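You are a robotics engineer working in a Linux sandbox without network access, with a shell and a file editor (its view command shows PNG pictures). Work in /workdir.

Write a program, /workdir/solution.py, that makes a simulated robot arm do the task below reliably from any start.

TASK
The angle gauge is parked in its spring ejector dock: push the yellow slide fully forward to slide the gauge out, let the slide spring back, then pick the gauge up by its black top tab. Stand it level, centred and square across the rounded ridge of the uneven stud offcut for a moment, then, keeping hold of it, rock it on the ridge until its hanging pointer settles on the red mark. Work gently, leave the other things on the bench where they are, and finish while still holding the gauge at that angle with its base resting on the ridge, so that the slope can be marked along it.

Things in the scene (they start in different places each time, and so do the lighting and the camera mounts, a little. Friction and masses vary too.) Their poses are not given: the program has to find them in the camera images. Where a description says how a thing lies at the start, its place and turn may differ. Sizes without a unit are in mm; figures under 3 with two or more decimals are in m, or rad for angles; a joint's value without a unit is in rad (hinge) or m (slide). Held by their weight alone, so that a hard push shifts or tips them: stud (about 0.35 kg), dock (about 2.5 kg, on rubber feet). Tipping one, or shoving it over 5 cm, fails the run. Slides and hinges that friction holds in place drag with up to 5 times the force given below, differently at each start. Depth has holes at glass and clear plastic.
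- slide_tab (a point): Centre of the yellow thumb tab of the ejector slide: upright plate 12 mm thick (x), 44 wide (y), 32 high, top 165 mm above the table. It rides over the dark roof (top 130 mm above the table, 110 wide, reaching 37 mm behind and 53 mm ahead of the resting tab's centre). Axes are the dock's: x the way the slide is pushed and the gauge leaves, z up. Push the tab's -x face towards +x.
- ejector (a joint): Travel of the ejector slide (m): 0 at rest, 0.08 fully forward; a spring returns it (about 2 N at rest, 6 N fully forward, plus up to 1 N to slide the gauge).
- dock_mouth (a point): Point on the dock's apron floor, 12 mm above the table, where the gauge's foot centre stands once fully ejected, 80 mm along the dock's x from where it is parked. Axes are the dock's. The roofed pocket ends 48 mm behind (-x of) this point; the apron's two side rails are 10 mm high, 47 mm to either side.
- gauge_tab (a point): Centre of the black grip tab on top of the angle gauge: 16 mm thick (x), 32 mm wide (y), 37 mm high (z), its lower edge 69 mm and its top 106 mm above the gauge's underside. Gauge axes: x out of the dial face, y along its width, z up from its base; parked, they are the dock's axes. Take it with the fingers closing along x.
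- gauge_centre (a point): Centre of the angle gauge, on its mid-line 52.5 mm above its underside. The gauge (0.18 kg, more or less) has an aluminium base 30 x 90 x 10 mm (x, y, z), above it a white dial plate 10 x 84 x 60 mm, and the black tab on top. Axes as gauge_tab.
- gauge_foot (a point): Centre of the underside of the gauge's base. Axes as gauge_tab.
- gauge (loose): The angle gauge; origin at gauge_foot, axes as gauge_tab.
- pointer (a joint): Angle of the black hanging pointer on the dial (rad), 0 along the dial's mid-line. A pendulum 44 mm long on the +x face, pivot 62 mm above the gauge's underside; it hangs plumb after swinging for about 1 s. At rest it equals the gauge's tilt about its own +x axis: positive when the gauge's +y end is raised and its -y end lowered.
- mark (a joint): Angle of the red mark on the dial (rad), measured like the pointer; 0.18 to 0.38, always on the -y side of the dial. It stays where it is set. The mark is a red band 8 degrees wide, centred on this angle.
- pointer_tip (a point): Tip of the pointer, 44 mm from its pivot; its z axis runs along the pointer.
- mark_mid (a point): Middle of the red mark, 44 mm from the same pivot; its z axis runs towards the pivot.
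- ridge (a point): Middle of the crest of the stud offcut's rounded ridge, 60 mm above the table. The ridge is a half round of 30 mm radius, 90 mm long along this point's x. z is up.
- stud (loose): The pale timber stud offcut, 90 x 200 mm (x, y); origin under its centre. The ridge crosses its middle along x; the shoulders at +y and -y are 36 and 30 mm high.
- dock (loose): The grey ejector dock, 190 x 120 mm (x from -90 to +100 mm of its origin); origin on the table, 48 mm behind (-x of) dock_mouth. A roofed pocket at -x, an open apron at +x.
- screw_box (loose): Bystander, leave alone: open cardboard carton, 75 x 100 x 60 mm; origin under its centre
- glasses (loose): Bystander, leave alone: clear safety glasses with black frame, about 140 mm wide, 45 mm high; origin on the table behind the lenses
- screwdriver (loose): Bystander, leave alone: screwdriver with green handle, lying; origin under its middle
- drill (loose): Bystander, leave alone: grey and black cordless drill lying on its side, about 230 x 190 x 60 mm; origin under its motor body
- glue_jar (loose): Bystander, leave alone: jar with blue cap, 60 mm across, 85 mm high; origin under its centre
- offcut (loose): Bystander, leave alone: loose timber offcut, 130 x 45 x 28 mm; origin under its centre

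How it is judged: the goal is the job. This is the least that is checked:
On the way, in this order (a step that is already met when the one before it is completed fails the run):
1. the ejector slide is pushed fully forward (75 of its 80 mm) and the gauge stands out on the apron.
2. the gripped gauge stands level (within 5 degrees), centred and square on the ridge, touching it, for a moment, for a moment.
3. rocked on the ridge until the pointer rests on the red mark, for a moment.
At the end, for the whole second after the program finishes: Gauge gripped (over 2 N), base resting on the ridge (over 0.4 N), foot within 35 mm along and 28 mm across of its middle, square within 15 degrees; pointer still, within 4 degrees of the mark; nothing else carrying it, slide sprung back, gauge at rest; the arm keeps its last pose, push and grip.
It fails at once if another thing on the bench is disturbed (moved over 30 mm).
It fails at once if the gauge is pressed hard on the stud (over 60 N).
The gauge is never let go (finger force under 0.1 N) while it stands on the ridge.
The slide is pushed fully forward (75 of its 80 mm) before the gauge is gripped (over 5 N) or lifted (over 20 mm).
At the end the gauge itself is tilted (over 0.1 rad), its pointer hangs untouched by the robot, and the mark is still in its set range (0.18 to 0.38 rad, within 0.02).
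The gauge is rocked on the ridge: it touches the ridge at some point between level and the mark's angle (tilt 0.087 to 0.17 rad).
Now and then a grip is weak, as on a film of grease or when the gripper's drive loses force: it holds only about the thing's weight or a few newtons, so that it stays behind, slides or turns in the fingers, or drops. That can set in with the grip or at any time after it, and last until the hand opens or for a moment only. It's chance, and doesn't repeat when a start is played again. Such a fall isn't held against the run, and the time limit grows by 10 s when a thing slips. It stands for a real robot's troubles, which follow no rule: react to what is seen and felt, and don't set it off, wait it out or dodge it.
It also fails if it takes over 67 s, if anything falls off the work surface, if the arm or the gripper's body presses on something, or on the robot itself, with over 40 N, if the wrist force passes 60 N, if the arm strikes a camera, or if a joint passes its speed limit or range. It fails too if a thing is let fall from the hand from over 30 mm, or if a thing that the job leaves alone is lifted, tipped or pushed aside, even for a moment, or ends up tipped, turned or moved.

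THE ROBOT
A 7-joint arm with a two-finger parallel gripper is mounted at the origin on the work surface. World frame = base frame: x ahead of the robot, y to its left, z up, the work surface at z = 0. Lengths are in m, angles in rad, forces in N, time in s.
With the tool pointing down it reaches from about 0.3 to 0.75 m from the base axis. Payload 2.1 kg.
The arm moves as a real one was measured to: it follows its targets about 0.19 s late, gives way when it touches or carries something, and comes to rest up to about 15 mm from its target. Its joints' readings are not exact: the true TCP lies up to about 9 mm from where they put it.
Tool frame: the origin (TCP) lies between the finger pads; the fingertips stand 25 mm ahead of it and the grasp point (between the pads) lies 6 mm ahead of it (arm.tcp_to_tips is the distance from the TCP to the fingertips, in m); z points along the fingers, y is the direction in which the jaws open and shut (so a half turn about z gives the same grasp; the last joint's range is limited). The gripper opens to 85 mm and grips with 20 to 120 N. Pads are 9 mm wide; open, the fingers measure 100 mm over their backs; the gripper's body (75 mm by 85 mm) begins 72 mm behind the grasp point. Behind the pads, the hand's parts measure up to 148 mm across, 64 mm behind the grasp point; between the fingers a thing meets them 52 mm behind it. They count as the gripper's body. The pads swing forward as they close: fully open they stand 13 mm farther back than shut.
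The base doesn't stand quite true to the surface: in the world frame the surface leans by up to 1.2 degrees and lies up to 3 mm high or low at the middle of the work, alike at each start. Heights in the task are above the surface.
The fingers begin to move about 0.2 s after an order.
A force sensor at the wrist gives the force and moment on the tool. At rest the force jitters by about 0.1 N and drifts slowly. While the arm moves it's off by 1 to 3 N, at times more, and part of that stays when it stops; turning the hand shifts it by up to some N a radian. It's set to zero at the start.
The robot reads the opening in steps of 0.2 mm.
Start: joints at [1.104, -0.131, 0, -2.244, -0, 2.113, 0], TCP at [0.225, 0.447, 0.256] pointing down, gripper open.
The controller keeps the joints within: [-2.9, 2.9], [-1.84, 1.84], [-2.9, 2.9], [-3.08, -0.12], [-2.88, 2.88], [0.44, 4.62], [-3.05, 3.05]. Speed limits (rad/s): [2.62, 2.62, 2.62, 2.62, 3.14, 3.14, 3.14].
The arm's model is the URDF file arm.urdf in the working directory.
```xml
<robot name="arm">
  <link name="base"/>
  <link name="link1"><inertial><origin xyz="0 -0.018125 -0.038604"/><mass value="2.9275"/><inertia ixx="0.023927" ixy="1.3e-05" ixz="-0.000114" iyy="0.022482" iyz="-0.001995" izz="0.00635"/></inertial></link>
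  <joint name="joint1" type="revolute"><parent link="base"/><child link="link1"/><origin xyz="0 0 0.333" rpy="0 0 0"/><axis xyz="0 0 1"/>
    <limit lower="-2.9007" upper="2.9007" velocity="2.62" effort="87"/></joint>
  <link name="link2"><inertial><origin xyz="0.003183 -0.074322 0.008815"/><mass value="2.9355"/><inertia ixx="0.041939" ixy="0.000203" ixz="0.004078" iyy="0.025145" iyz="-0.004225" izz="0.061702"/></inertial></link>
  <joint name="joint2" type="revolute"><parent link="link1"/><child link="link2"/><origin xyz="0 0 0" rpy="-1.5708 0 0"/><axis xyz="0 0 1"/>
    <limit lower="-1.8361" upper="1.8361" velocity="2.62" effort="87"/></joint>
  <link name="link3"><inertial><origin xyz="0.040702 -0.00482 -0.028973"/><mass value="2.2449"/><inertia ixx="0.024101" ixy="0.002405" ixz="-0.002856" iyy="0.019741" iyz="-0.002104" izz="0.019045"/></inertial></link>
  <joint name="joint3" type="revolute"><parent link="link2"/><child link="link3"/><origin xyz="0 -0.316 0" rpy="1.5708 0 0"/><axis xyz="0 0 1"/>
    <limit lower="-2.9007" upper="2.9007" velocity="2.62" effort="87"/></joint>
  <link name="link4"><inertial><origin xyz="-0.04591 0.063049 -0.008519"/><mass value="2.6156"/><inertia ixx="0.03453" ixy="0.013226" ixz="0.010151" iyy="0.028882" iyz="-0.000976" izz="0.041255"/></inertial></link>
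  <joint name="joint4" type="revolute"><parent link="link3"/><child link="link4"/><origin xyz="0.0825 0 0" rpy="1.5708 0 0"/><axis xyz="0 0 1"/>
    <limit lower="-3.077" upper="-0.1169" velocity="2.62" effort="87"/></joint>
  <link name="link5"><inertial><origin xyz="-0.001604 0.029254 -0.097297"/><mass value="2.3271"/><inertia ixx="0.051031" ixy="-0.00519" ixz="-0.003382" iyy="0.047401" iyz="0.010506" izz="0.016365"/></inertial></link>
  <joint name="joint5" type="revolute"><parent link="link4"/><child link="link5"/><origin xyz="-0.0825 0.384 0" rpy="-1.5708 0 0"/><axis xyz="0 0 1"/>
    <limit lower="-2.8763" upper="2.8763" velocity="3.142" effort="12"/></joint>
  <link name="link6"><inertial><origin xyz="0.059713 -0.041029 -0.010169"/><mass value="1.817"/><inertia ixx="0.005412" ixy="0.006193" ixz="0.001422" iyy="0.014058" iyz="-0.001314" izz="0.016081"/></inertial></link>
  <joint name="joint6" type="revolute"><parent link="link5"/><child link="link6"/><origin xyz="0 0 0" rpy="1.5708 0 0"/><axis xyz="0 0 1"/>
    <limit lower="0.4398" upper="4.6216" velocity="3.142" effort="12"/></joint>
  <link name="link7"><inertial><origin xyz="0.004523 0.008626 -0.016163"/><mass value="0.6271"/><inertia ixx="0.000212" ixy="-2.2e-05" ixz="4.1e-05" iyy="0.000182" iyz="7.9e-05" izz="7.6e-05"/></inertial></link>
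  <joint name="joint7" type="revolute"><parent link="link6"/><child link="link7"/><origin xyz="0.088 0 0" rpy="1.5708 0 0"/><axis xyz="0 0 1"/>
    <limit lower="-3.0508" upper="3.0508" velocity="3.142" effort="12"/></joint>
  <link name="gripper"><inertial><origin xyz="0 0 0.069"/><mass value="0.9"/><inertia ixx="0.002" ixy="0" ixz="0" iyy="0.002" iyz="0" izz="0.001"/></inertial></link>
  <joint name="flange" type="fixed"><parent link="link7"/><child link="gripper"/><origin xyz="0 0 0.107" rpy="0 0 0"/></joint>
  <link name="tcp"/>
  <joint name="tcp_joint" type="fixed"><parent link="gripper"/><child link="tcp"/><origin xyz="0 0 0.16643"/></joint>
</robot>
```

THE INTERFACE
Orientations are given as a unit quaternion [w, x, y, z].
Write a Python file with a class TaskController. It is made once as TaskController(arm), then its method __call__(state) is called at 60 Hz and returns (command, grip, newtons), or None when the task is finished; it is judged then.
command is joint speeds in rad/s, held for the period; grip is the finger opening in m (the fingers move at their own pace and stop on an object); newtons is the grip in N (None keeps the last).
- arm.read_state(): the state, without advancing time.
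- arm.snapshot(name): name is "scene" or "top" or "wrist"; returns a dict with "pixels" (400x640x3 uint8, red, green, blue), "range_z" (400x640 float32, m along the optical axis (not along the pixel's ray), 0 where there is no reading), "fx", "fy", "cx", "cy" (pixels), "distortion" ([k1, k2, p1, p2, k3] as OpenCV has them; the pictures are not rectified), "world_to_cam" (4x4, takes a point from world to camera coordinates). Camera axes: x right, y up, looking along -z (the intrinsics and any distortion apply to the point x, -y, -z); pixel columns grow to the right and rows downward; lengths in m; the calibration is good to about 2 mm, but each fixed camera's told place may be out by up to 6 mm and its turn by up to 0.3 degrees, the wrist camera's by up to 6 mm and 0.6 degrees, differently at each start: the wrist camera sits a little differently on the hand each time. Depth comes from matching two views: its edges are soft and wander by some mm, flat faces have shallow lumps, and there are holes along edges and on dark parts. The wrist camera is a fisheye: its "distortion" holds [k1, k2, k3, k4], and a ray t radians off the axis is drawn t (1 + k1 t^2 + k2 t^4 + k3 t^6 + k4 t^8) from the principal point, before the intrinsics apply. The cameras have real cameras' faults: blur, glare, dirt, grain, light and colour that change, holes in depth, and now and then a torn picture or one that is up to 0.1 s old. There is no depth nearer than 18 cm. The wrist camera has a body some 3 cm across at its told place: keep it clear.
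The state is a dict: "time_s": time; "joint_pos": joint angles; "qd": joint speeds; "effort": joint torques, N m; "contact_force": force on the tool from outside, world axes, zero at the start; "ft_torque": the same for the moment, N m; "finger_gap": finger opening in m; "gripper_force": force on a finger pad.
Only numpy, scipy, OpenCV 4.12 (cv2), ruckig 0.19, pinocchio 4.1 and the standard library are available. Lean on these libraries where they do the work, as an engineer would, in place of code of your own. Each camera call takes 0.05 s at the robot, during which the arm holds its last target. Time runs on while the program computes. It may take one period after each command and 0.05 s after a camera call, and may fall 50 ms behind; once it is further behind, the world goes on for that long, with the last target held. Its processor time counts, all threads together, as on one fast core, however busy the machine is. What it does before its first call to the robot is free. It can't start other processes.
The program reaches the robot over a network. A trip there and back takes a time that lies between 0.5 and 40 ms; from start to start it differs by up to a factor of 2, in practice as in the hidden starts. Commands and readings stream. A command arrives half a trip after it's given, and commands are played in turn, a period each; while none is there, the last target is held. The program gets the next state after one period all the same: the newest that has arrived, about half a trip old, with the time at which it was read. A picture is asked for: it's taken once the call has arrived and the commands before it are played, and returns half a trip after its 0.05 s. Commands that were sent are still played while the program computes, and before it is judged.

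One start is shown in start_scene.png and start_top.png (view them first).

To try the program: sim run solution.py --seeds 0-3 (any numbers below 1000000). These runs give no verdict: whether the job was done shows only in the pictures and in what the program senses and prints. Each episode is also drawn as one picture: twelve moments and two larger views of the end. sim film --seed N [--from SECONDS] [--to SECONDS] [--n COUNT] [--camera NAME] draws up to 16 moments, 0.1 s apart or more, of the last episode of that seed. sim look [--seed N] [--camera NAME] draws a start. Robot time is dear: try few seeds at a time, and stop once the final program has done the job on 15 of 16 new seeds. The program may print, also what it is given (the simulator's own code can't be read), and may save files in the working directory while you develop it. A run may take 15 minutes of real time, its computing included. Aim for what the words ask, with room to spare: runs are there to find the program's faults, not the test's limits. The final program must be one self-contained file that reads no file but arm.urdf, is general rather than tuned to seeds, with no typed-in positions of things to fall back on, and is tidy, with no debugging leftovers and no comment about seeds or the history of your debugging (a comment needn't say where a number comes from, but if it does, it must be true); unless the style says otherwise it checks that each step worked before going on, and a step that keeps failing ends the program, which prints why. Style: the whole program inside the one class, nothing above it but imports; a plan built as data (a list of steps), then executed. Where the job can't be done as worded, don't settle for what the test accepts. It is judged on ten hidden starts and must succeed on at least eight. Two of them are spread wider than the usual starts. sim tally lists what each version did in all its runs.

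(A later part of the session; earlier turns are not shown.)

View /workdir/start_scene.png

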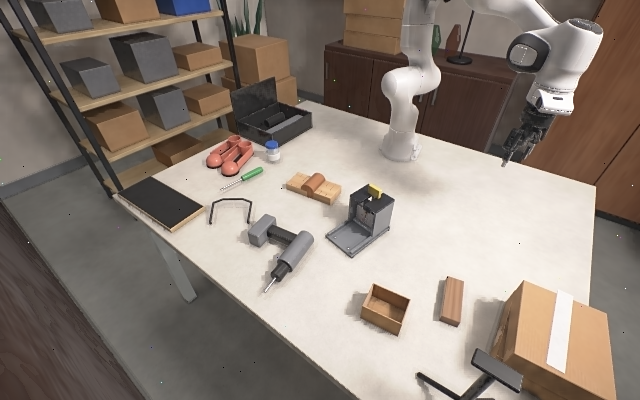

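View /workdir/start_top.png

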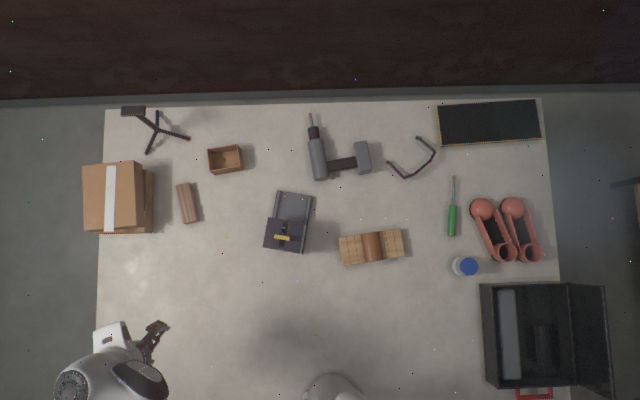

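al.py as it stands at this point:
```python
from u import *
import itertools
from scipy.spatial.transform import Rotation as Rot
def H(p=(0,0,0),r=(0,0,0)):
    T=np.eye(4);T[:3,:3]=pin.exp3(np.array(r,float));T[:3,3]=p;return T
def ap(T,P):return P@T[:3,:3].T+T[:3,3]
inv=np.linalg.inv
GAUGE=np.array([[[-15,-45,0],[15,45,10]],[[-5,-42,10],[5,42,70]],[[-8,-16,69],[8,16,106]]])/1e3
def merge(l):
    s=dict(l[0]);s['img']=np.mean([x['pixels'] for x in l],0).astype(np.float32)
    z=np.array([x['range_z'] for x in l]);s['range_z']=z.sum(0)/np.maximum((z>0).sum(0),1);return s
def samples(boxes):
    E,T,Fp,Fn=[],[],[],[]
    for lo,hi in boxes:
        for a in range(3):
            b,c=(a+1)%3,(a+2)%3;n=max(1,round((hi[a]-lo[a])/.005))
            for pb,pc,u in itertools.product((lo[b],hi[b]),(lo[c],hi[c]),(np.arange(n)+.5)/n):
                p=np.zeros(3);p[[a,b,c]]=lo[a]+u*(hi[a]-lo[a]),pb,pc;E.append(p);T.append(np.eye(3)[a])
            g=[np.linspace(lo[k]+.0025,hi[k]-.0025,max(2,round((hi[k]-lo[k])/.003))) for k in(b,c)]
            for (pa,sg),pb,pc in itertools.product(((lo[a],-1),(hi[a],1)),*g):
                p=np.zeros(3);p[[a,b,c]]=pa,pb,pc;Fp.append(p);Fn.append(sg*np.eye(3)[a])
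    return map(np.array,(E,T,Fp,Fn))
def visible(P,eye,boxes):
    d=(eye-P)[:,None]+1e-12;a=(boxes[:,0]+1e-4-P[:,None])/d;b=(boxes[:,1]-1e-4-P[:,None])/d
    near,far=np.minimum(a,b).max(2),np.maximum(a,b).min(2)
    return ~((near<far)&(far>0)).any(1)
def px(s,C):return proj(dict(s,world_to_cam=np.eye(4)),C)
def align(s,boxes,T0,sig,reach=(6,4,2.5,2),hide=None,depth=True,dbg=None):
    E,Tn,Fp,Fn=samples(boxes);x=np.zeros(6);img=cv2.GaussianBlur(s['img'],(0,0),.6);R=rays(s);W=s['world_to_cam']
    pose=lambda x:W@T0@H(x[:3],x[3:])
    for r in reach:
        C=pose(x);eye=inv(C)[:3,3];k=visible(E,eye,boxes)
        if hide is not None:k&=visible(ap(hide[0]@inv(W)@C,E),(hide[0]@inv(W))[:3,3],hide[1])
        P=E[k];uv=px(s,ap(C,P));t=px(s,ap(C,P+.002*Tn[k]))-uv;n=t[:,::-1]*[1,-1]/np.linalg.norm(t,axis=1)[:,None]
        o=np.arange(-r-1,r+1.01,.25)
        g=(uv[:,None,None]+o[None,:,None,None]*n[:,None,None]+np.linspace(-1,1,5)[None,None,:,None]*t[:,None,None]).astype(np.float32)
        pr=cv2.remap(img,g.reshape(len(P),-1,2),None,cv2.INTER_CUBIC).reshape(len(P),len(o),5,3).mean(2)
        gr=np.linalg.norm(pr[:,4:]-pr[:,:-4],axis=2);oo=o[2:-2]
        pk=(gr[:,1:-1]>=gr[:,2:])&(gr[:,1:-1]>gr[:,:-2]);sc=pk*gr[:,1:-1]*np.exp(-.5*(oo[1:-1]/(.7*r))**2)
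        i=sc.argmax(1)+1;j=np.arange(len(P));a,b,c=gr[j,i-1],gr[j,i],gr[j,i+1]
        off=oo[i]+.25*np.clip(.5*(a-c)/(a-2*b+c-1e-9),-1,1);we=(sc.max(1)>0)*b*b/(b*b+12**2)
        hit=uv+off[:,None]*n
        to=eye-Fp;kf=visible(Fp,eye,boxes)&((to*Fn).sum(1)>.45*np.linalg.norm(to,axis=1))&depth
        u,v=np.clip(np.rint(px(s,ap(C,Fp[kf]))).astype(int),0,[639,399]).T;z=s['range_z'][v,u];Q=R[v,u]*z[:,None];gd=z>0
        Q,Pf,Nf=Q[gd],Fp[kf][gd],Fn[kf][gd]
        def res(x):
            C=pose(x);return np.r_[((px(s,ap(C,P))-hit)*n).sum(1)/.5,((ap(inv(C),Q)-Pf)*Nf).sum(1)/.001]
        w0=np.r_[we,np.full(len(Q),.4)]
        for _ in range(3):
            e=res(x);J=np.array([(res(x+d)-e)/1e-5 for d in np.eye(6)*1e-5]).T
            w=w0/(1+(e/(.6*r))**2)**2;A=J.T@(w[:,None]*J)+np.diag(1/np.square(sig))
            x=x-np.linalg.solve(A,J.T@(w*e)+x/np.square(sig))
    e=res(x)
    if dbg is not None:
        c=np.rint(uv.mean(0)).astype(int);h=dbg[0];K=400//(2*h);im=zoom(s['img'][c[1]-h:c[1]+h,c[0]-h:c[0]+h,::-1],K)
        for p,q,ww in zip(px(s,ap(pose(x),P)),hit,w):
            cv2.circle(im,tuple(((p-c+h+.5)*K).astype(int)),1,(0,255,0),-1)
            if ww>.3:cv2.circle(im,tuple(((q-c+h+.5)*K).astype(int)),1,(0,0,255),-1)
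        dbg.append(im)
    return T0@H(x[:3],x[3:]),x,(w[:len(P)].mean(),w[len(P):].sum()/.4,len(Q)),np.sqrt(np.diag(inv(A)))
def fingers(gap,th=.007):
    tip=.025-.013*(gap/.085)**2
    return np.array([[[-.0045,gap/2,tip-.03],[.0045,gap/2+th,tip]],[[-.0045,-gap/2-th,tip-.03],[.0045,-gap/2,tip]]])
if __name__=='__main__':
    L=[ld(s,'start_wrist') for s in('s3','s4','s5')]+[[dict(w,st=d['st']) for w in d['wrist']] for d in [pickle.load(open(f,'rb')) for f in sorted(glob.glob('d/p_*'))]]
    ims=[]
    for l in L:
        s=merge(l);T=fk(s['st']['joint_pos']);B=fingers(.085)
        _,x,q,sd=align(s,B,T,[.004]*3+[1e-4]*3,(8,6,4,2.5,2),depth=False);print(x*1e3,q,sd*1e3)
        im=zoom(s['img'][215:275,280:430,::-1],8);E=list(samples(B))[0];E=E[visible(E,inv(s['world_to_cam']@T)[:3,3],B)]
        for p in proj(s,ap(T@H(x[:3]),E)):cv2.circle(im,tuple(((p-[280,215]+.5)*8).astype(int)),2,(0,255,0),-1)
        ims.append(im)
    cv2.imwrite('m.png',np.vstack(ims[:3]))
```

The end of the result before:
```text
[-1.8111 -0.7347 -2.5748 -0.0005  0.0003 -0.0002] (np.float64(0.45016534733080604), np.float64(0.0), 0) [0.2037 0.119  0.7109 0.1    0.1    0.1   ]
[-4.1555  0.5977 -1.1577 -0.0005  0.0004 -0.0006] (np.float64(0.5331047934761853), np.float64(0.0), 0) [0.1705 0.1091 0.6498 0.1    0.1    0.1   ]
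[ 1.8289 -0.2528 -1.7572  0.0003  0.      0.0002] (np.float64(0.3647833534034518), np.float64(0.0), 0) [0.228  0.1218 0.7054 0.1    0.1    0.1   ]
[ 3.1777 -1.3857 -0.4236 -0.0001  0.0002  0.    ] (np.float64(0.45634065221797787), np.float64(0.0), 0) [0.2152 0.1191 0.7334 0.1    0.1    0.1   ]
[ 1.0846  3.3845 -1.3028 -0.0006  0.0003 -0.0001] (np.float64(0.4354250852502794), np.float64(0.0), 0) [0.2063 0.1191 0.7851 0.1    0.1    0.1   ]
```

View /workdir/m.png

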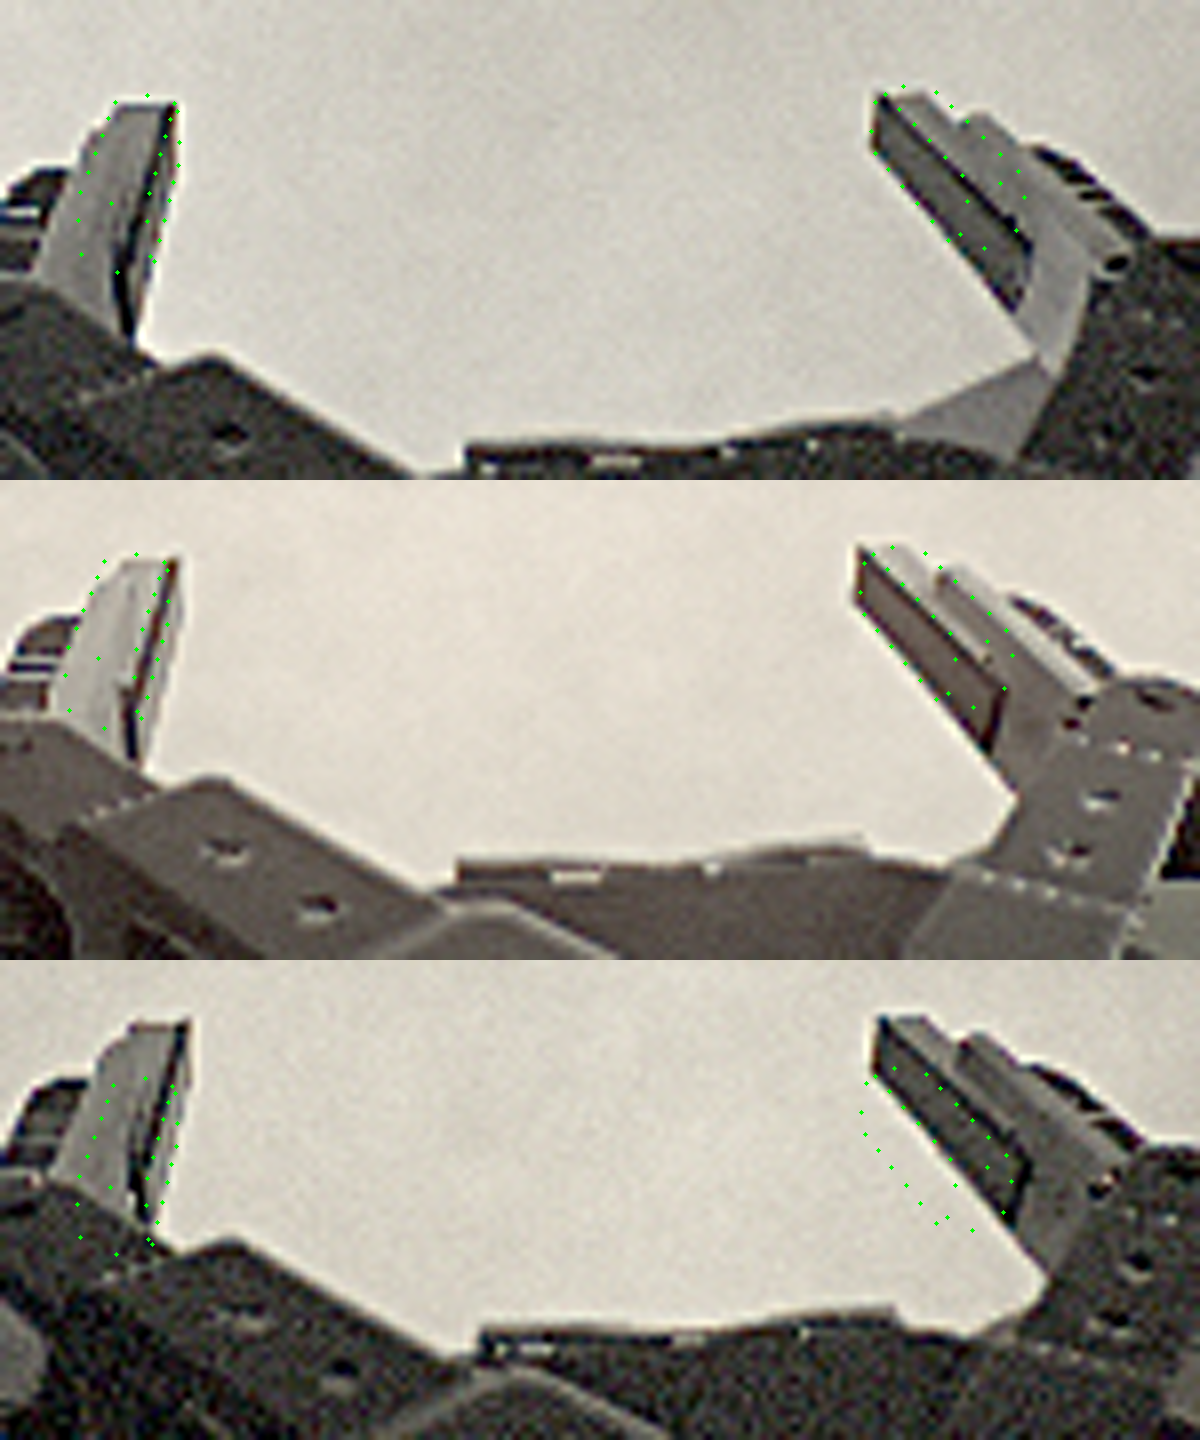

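```bash
cd /workdir; cat > t2.py <<'E'
from al import *
from scipy.optimize import minimize
def tips(s,T,gap=.0854,tip=.012):
    P,Nn=[],[]
    for sg in(1,-1):
        y=sg*gap/2
        for z in np.linspace(tip-.002,tip-.024,8):P.append([.0045,y,z]);Nn.append([0,-sg,0])
        for x in(-.003,-.001,.001,.003):P.append([x,y,tip]);Nn.append([0,-sg,0])
        for d in(.0005,.001,.002,.003,.004):P.append([-.0045,y+sg*d,tip]);Nn.append([-1,0,0])
    P,Nn=np.array(P),np.array(Nn);g=np.log(cv2.GaussianBlur(s['img'].mean(2),(0,0),.7)+10)
    from scipy.ndimage import map_coordinates as mc
    def score(d):
        I=[mc(g,proj(s,ap(T,P+k*Nn+d[...,None,:])).T[::-1],order=1) for k in(.001,-.001)]
        return np.minimum(I[0]-I[1],.5).mean(0)
    a=np.arange(-.009,.0091,.001);G=np.stack(np.meshgrid(a,a,a[::2]),-1).reshape(-1,3);sc=score(G);d=G[sc.argmax()]
    a=np.linspace(-1,1,9);G=d+np.stack(np.meshgrid(a*.001,a*.001,a*.003),-1).reshape(-1,3);sc=score(G)
    return G[sc.argmax()],sc.max(),P
def fix(s,d):
    T=fk(s['st']['joint_pos']);s['world_to_cam']=s['world_to_cam']@T@H(d)@inv(T);return s
if __name__=='__main__':
  ims=[];rows=[]
  for sd in('s3','s4','s5'):
    for k in('stud','dock','start'):
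        s=merge(ld(sd,k+'_wrist'));T=fk(s['st']['joint_pos']);d,sc,P=tips(s,T);print(sd,k,d*1e3,sc)
    im=zoom(s['img'][215:265,280:430,::-1],8)
    for p in proj(s,ap(T,P+d)):cv2.circle(im,tuple(((p-[280,215]+.5)*8).astype(int)),2,(0,255,0),-1)
    ims.append(im)
    Dk=ld(sd,'log')['o']['Dk'];G=H(-T[:3,:3]@d*0)@Dk@H([.048,0,.012]);dbg=[40]
    G=H(-fk(ld(sd,'dock_wrist')[0]['st']['joint_pos'])[:3,:3]@d)@G;G0=G
    for k in('v0','over','down','v2','v1'):
        s=fix(merge(ld(sd,k+'_wrist')),d);G2,x,q,e=align(s,GAUGE,G,[.005]*3+[.01,.01,.03],dbg=dbg if k in('v0','over','v2') else None)
        print(k,(inv(G0)@G2)[:3,3]*1e3,pin.log3((inv(G0)@G2)[:3,:3])*57.3,np.round(q,2))
        if k in('v0','over','down'):G=G2
    Tg=None
    for k in('closed','lift','above','touch','rock'):
        s=fix(merge(ld(sd,k+'_wrist')),d);T=fk(s['st']['joint_pos'])
        if Tg is None:Tg=inv(T)@G
        G2,x,q,e=align(s,GAUGE,T@Tg@H([0,0,.093]) @H([0,0,-.093]),[.003,.005,.005,.1,.01,.01],dbg=dbg if k in('rock',) else None,hide=(inv(T),fingers(.016)))
        X=inv(T)@G2;print(k,ap(X,np.array([0,0,.093]))*1e3,x[3:]*57.3,np.round(q,2),e[3]*57.3)
    rows.append(np.hstack(dbg[1:]))
  cv2.imwrite('m.png',np.vstack(ims));cv2.imwrite('m2.png',np.vstack(rows))
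E
python t2.py
```

View /workdir/m.png

View /workdir/m2.png

```text
s3 stud [-1.   -0.25 -3.25] 0.4948625
s3 dock [-1.75 -0.   -5.  ] 0.4937809
s3 start [-1.5  -0.25 -4.5 ] 0.49858913
v0 [ 0.3475  2.47   -1.6486] [ 0.2231 -0.8688 -0.104 ] [  0.6   72.37 141.  ]
over [-0.6558  3.7209 -2.0619] [ 0.1919 -0.562  -0.1839] [  0.46  84.55 122.  ]
down [-1.047   4.3107 -1.9612] [ 0.178  -0.6633  0.2784] [ 0.5  30.06 48.  ]
v2 [-5.4717  5.462  -3.8921] [-0.616  -1.2878  0.6285] [0.35 0.   0.  ]
v1 [-4.339   5.6068 -4.0226] [-0.5643 -1.0363  0.1831] [0.36 2.8  3.  ]
closed [ 6.413  -0.0141 13.2577] [-0.0119  1.2655 -0.1848] [ 0.46 30.12 47.  ] 0.2796662101429614
lift [ 6.2008 -0.0844 13.156 ] [ 0.0651  1.3307 -0.2423] [ 0.5  28.55 45.  ] 0.27697655081423883
above [ 6.3321 -0.1353 13.3155] [-0.4266  1.2695 -0.0096] [ 0.48 28.03 46.  ] 0.2978888239675025
touch [ 6.4398 -0.212  13.5171] [-0.8257  1.1651  0.1339] [ 0.48 34.86 49.  ] 0.30639357859025074
rock [ 6.2567 -0.1064 13.3535] [-0.8729  1.22    0.0566] [ 0.44 34.39 48.  ] 0.3568591080371694
s4 stud [-3.25 -0.25  1.75] 0.36014965
s4 dock [-2.5  -0.25  2.25] 0.4781506
s4 start [-2.   -0.25  3.25] 0.45309016
v0 [ 1.1948  2.8883 -1.3108] [ 0.5401 -1.0708  0.651 ] [  0.56  74.52 140.  ]
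over [ 0.4971  2.4861 -1.0221] [ 0.6466 -1.1351  0.5724] [  0.55  83.81 120.  ]
down [-0.3603  2.6808 -0.9575] [ 0.7818 -1.1354  0.4788] [ 0.44 29.24 46.  ]
v2 [-4.7679  2.3442 -4.2537] [ 0.27   -1.4429  0.0729] [0.46 0.   0.  ]
v1 [-4.0589  2.6134 -4.7335] [ 0.3539 -1.2497  0.2038] [0.41 0.   0.  ]
closed [ 3.3312 -0.4007  4.4345] [ 0.1035  1.3665 -0.0611] [ 0.45 28.84 46.  ] 0.233143999625104
lift [ 3.2878 -0.337   4.3917] [ 0.1496  1.4935 -0.4021] [ 0.44 27.27 43.  ] 0.2458737349000961
above [ 3.2386 -1.5156  4.3117] [ 0.3073  0.7711 -0.0351] [ 0.34 26.45 40.  ] 0.2540940930959162
touch [ 3.1307 -1.5816  4.2308] [ 0.2591  0.6408 -0.1805] [ 0.39 28.74 43.  ] 0.2563109104159414
rock [ 3.3131 -0.7296  4.324 ] [ 0.0375  0.897  -0.3251] [ 0.43 27.57 42.  ] 0.22892807590004777
s5 stud [-5.   -1.75  0.25] 0.5
s5 dock [-4.75 -2.    0.25] 0.5
s5 start [-5.5  -1.75 -0.5 ] 0.5
v0 [ 0.9491  1.8964 -1.048 ] [ 0.3245 -0.9652  0.7531] [  0.49  83.58 142.  ]
over [ 0.15    2.1866 -0.8379] [ 0.4168 -0.7695  0.1889] [  0.44  80.25 119.  ]
down [-0.9602  2.7736 -0.9915] [ 0.4313 -0.3391 -0.3504] [ 0.42 33.27 46.  ]
v2 [-3.8718  3.1451 -0.9194] [-0.0244 -1.2155  0.9337] [0.26 0.   0.  ]
v1 [-3.758   3.6979 -1.1397] [ 0.2113 -0.7154 -0.5038] [0.29 0.   0.  ]
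closed [ 7.3818 -0.1069  8.8192] [-0.068   0.7467  0.2611] [ 0.35 28.17 46.  ] 0.29225382311668713
lift [6.48   0.0039 8.4792] [ 0.5502  0.4579 -0.3213] [ 0.35 28.39 43.  ] 0.29985029056002194
above [7.2868 0.1628 8.8687] [-0.2766  0.4899 -0.2233] [ 0.36 28.19 46.  ] 0.3071337448410534
touch [7.3074 0.0829 8.802 ] [-0.2934  0.6342 -0.1463] [ 0.34 28.3  46.  ] 0.31505868189711095
rock [6.7569 0.226  8.3827] [ 0.0993  0.4764 -0.4673] [ 0.32 29.24 42.  ] 0.3497474692108183
```

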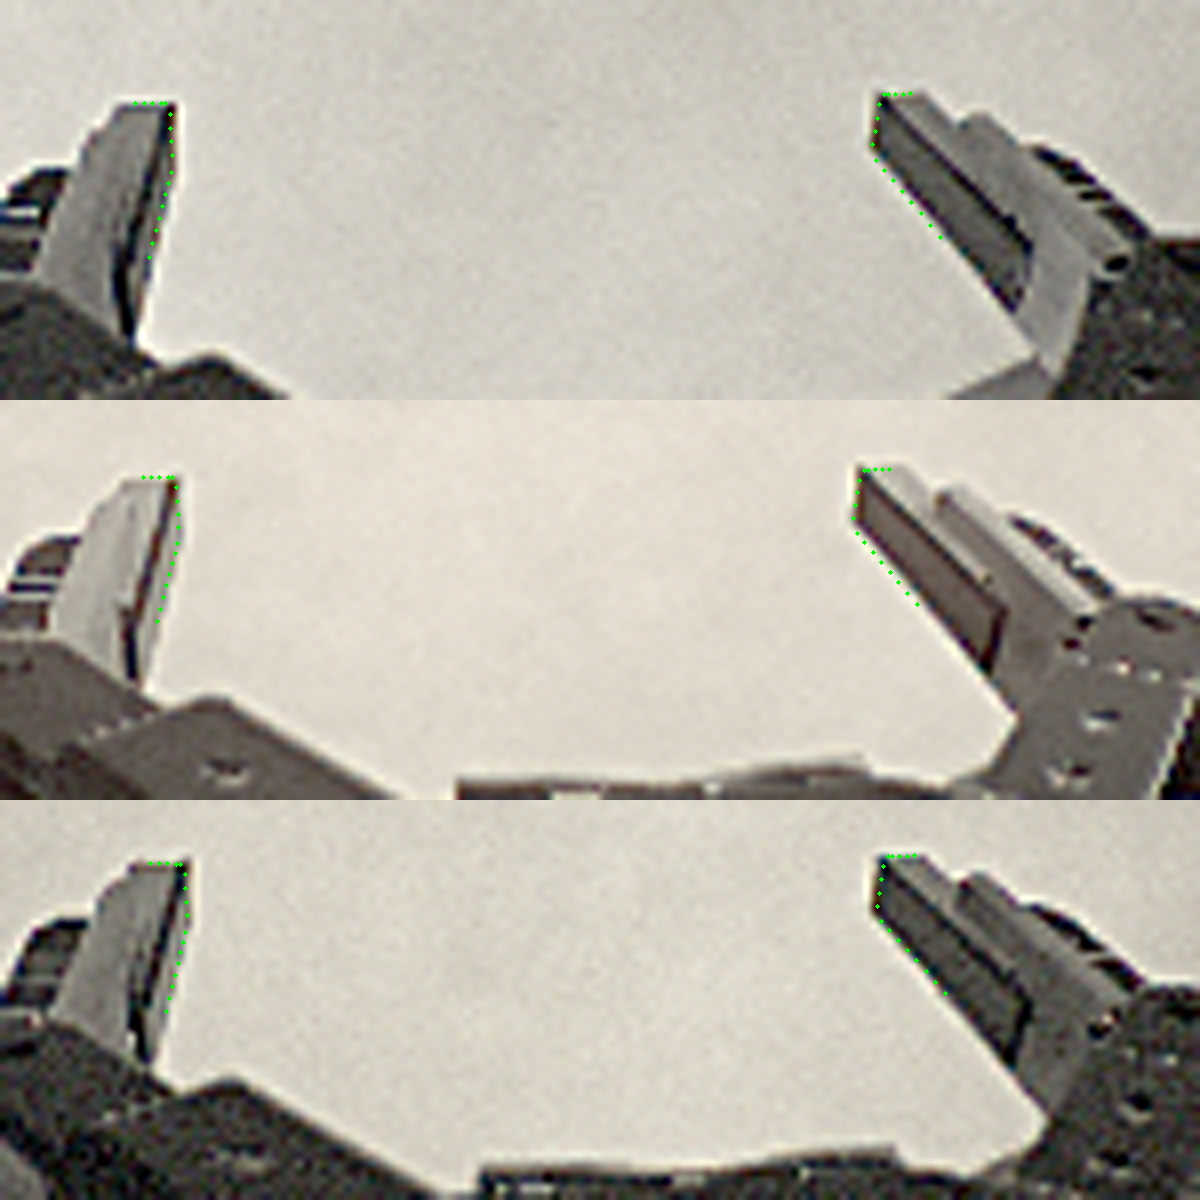

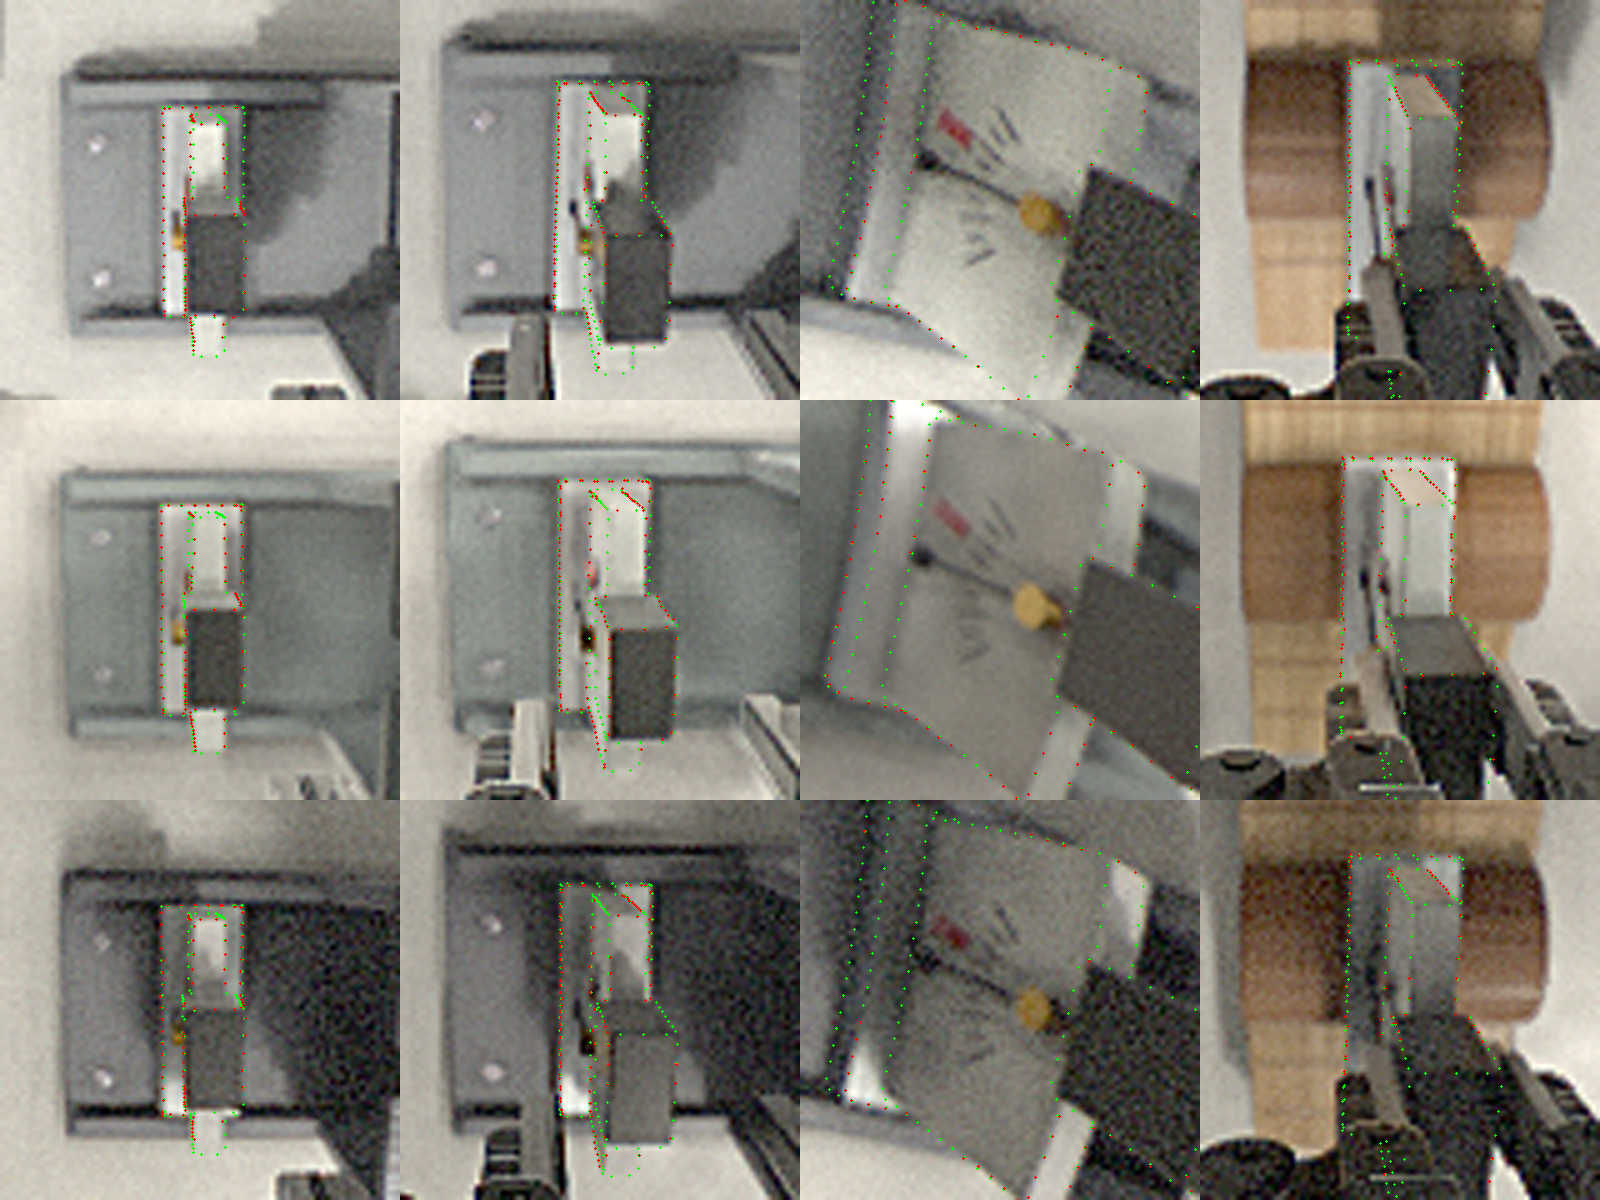

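```bash
cd /workdir; sed -i 's/return np.minimum(I\[0\]-I\[1\],.5).mean(0)/return np.tanh(I[0]-I[1]).mean(0)/' t2.py; cat > t3.py <<'E'
from t2 import *
def rect(s,G,x,y,z):
    P=np.stack(np.broadcast_arrays(x,y,z),-1);return cv2.remap(s['img'],proj(s,ap(G,P)).astype(np.float32),None,cv2.INTER_CUBIC)
def plane(s,c):
    P=cloud(s);ok=(s['range_z']>0);ok[:,:170]=0;ok[:50]=0;Q=P[ok][::5];A=np.c_[Q[:,:2],np.ones(len(Q))]
    k=abs(A@c-Q[:,2])<.02
    for t in(.01,.006,.004,.003,.002,.002):
        c=np.linalg.lstsq(A[k],Q[k,2],rcond=None)[0];k=abs(A@c-Q[:,2])<t
    return c,(A@c-Q[:,2])[k].std()
def read(s,G):
    y=np.arange(-.03,.0151,.00025);z=np.arange(.005,.04,.0005)[:,None]
    im=rect(s,G,.0055,y,z);L=np.log(im.clip(0)+8);red=L[...,0]-.5*(L[...,1]+L[...,2]);red-=np.median(red)
    b=cv2.GaussianBlur(red,(0,0),5);i,j=np.unravel_index(b.argmax(),b.shape)
    w=np.maximum(red-.35*b.max(),0)*(abs(y-y[j])<.007)*(abs(z-z[i])<.012);ym,zm=(w*y).sum()/w.sum(),(w*z).sum()/w.sum()
    y2=np.arange(-.006,.0061,.0002);out=[]
    for zz in(np.arange(.016,.03,.0005),np.arange(.036,.05,.0005)):
        g=np.log(rect(s,G,.0105,y2,zz[:,None]).mean(2)).mean(0);g=cv2.GaussianBlur(g[None],(0,0),4)[0];c=(g[:-30]+g[30:])/2-g[15:-15];out.append(y2[15+c.argmax()])
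    return np.array([ym,zm,*out])*1e3,b.max(),np.degrees(np.arcsin(-ym/.044)-np.arcsin(-out[0]/.044))
rows=[]
for sd in('s3','s4','s5'):
    s=merge(ld(sd,'start_wrist'));T=fk(s['st']['joint_pos']);d,sc,P=tips(s,T)
    print(sd,[tips(merge(ld(sd,k+'_wrist')),fk(ld(sd,k+'_wrist')[0]['st']['joint_pos']))[0]*1e3 for k in('start','stud','dock')])
    o=ld(sd,'log')['o'];c=o['plane'];print('top plane',c)
    for k in('start','stud','dock','v0','v2','closed','above','rock'):print('  ',k,*plane(fix(merge(ld(sd,k+'_wrist')),d),c))
    G=H(-fk(ld(sd,'dock_wrist')[0]['st']['joint_pos'])[:3,:3]@d)@o['Dk']@H([.048,0,.012])
    G=align(fix(merge(ld(sd,'v0_wrist')),d),GAUGE,G,[.005]*3+[.01,.01,.03])[0];ims=[]
    for k in('v2','v1'):
        l=ld(sd,k+'_wrist')
        for ll in(l,l[:1],l[1:2]):
            s=fix(merge(ll),d);G2=align(s,GAUGE,G,[.005]*3+[.01,.01,.01])[0];print(k,*read(s,G2))
        ims.append(zoom(rect(fix(merge(l),d),G2,.0105,np.arange(-.04,.04,.0002),np.arange(.08,0,-.0002)[:,None])[...,::-1].clip(0),1))
    G=align(fix(merge(ld(sd,'over_wrist')),d),GAUGE,G,[.005]*3+[.01,.01,.03])[0];Tg=None
    for k in('closed','lift','above','touch','rock'):
        s=fix(merge(ld(sd,k+'_wrist')),d);T=fk(s['st']['joint_pos'])
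        if Tg is None:Tg=inv(T)@G
        G2=align(s,GAUGE,T@Tg,[.003,.005,.005,.1,.01,.01],hide=(inv(T),fingers(.016)))[0]
        if k=='closed':Tg=inv(T)@G2
        cw=plane(s,c)[0];tl=lambda G,c:np.degrees(np.arcsin(G[:3,1]@[-c[0],-c[1],1]))
        a=np.radians(np.arange(-8,30,.25))[:,None];xs=np.arange(.004,.017,.0002)
        g=np.log(rect(s,G2,xs,-.044*np.sin(a),.062-.044*np.cos(a)).mean(2).clip(1))
        gb=cv2.GaussianBlur(g,(0,0),sigmaX=4,sigmaY=4);dd=(np.roll(gb,16,0)+np.roll(gb,16,1)+np.roll(gb,-16,1))/3-gb;dd=dd[16:,25:42];i,j=np.unravel_index(dd.argmax(),dd.shape)
        print(k,'kin %.2f  kin+vis %.2f  vis %.2f'%(tl(T@Tg,c),tl(G2,c),tl(G2,cw)),'ball',np.degrees(a[i+16,0]).round(2),xs[j+25].round(4),dd.max().round(2))
        if k in('touch','rock'):ims.append(cv2.resize(zoom(np.exp(g)[...,None].repeat(3,2),1),(300,400)))
    rows.append(np.hstack([i[:400] for i in ims]))
cv2.imwrite('m.png',np.vstack(rows))
E
python t3.py
```

View /workdir/m.png

```text
s3 [array([-1.75, -0.5 , -5.  ]), array([-1.25, -0.5 , -4.25]), array([-2.25,  0.25, -5.75])]
top plane [ 0.0014 -0.0234  0.004 ]
   start [ 0.0197 -0.0072 -0.0051] 0.0008190369272850366
   stud [ 0.0238 -0.0219 -0.0085] 0.0007137155288253866
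   dock [ 0.019  -0.029  -0.0061] 0.0007803563632184124
   v0 [ 0.0194 -0.0293 -0.0084] 0.0007293665510763918
   v2 [ 0.008  -0.0297 -0.0012] 0.0005510089476715595
   closed [ 0.0194 -0.029  -0.0089] 0.0005545452146557256
   above [ 0.0245 -0.0228 -0.0092] 0.0006965946606597476
   rock [ 0.0174 -0.025  -0.005 ] 0.0006369571022859805
v2 [-11.1719  24.8053  -3.      -0.4   ] 0.6815178 10.799243700497007
v2 [-11.2646  25.1004  -3.      -0.2   ] 0.6550921 10.924157036341915
v2 [-11.1036  25.0687   0.4     -0.4   ] 0.6561455 15.13781256755994
v1 [-10.9684  24.3858  -0.2     -0.2   ] 0.6935098 14.174556177067759
v1 [-10.9439  24.0649  -3.      -0.2   ] 0.7078983 10.492542886076079
v1 [-10.9185  24.4763  -3.      -0.2   ] 0.7307437 10.458334685363367
closed kin 0.17  kin+vis 0.17  vis 0.53 ball 0.5 0.01 1.65
lift kin 0.44  kin+vis 0.61  vis 0.98 ball 0.0 0.01 2.63
above kin 0.28  kin+vis -0.08  vis -0.43 ball -3.5 0.01 2.63
touch kin 0.40  kin+vis -0.27  vis -0.64 ball -3.5 0.01 2.38
rock kin 16.24  kin+vis 15.61  vis 15.48 ball 13.75 0.0102 1.46
s4 [array([-2.5, -0.5,  2.5]), array([-3.75,  0.25,  0.5 ]), array([-2.25, -0.5 ,  3.25])]
top plane [-0.0008 -0.0202  0.0008]
   start [ 0.0175 -0.006  -0.0056] 0.0008194596450774021
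   stud [ 0.0193 -0.0266 -0.0077] 0.0007253426910080813
   dock [ 0.0224 -0.0182 -0.0063] 0.0007825825763538982
   v0 [ 0.0218 -0.0205 -0.0079] 0.0007380392330452105
   v2 [ 0.0135 -0.0225 -0.0028] 0.0005290254032471915
   closed [ 0.0213 -0.0201 -0.0078] 0.000547842566195811
   above [ 0.0196 -0.0278 -0.0085] 0.000667947482765937
   rock [ 0.0133 -0.0292 -0.005 ] 0.0006193423698565391
v2 [-12.7815  24.1647   0.2     -0.    ] 0.42253965 17.147590282751274
v2 [-12.4597  24.6229  -3.       0.2   ] 0.44886988 12.540276894497879
v2 [-12.7182  24.3068   0.2     -0.    ] 0.40148118 17.061511490978145
v1 [-12.7961  24.3174  -0.4      0.4   ] 0.5277204 16.38622965205979
v1 [-12.4658  24.4137  -0.2      0.6   ] 0.5126701 16.197653281979985
v1 [-12.876   24.1881  -0.4      0.4   ] 0.51544774 16.49497786095538
closed kin 0.87  kin+vis 0.87  vis 0.55 ball -1.0 0.01 1.27
lift kin 0.78  kin+vis 0.93  vis 0.66 ball -1.75 0.0102 1.97
above kin 0.80  kin+vis 0.90  vis 1.06 ball 1.25 0.01 2.12
touch kin 0.79  kin+vis 0.85  vis 1.00 ball 1.25 0.0098 1.95
rock kin 16.92  kin+vis 16.90  vis 17.22 ball 13.75 0.0098 2.21
s5 [array([-5.5 , -1.5 , -0.25]), array([-5.5 , -1.25, -1.  ]), array([-5.5 , -1.25, -0.25])]
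top plane [ 0.0002 -0.0199 -0.0038]
   start [ 0.0133 -0.008  -0.0044] 0.0008197549054563552
   stud [ 0.0136 -0.0317 -0.0049] 0.0007277712896913317
   dock [ 0.0183 -0.018  -0.0053] 0.0007767000965953175
   v0 [ 0.0188 -0.0203 -0.0068] 0.0007364040524446624
   v2 [ 0.0054 -0.0216  0.0031] 0.0005647004144456138
   closed [ 0.0184 -0.0203 -0.0066] 0.0005428418681736358
   above [ 0.0132 -0.0331 -0.0056] 0.000683856306907682
   rock [ 0.0032 -0.0343 -0.0016] 0.0006341969283505485
v2 [-9.5523 26.4887 -3.     -0.6   ] 0.62541926 8.629115277991392
v2 [-8.1753 29.6663 -3.      0.4   ] 0.70619214 6.798315230467048
v2 [-9.5621 26.9832 -3.     -3.    ] 0.6058938 8.642166845302855
v1 [-9.9121 24.7516  0.2    -0.4   ] 0.5262026 13.279467535252046
v1 [-9.7824 25.0627 -3.     -0.4   ] 0.45276555 8.936221032016892
v1 [-9.5146 25.2273 -3.     -0.6   ] 0.5912115 8.578790870129357
closed kin 0.26  kin+vis 0.26  vis 0.16 ball -1.75 0.0102 1.56
lift kin 0.14  kin+vis 0.33  vis 0.27 ball 0.75 0.0096 2.07
above kin 0.19  kin+vis 0.08  vis 0.67 ball 0.5 0.0096 1.94
touch kin 0.22  kin+vis 0.09  vis 0.67 ball 1.5 0.0098 2.01
rock kin 16.23  kin+vis 16.48  vis 17.26 ball 13.5 0.0096 1.34
/workdir/t3.py:17: RuntimeWarning: invalid value encountered in log
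  g=np.log(rect(s,G,.0105,y2,zz[:,None]).mean(2)).mean(0);g=cv2.GaussianBlur(g[None],(0,0),4)[0];c=(g[:-30]+g[30:])/2-g[15:-15];out.append(y2[15+c.argmax()])
```

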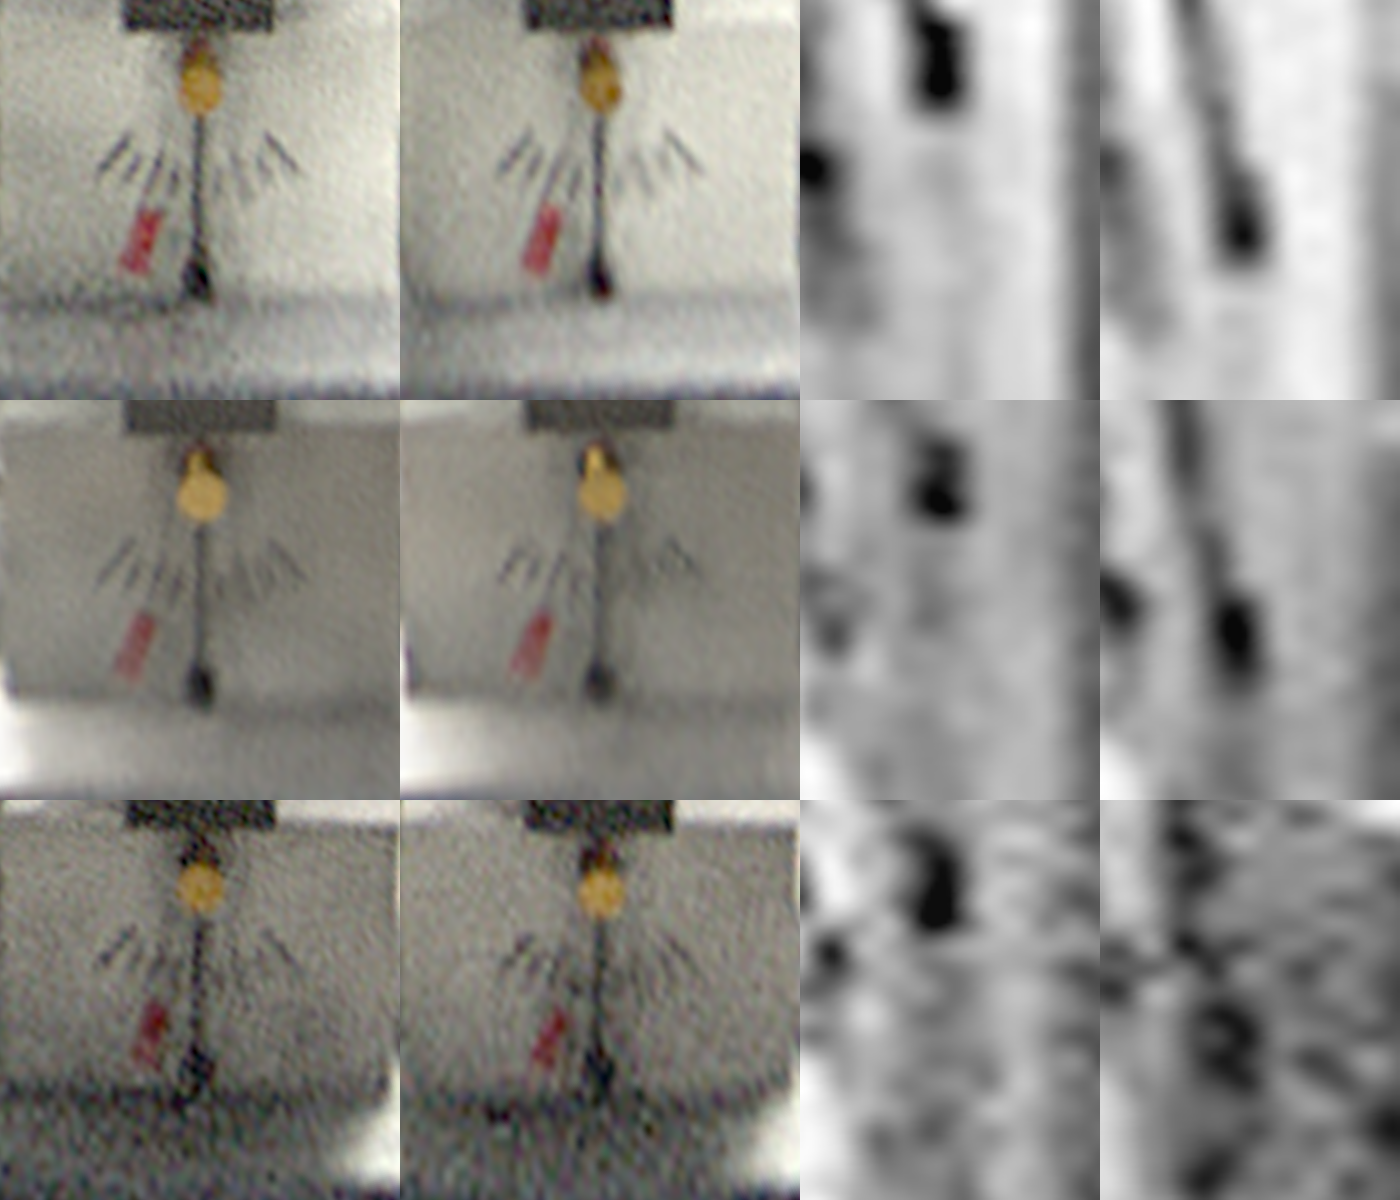

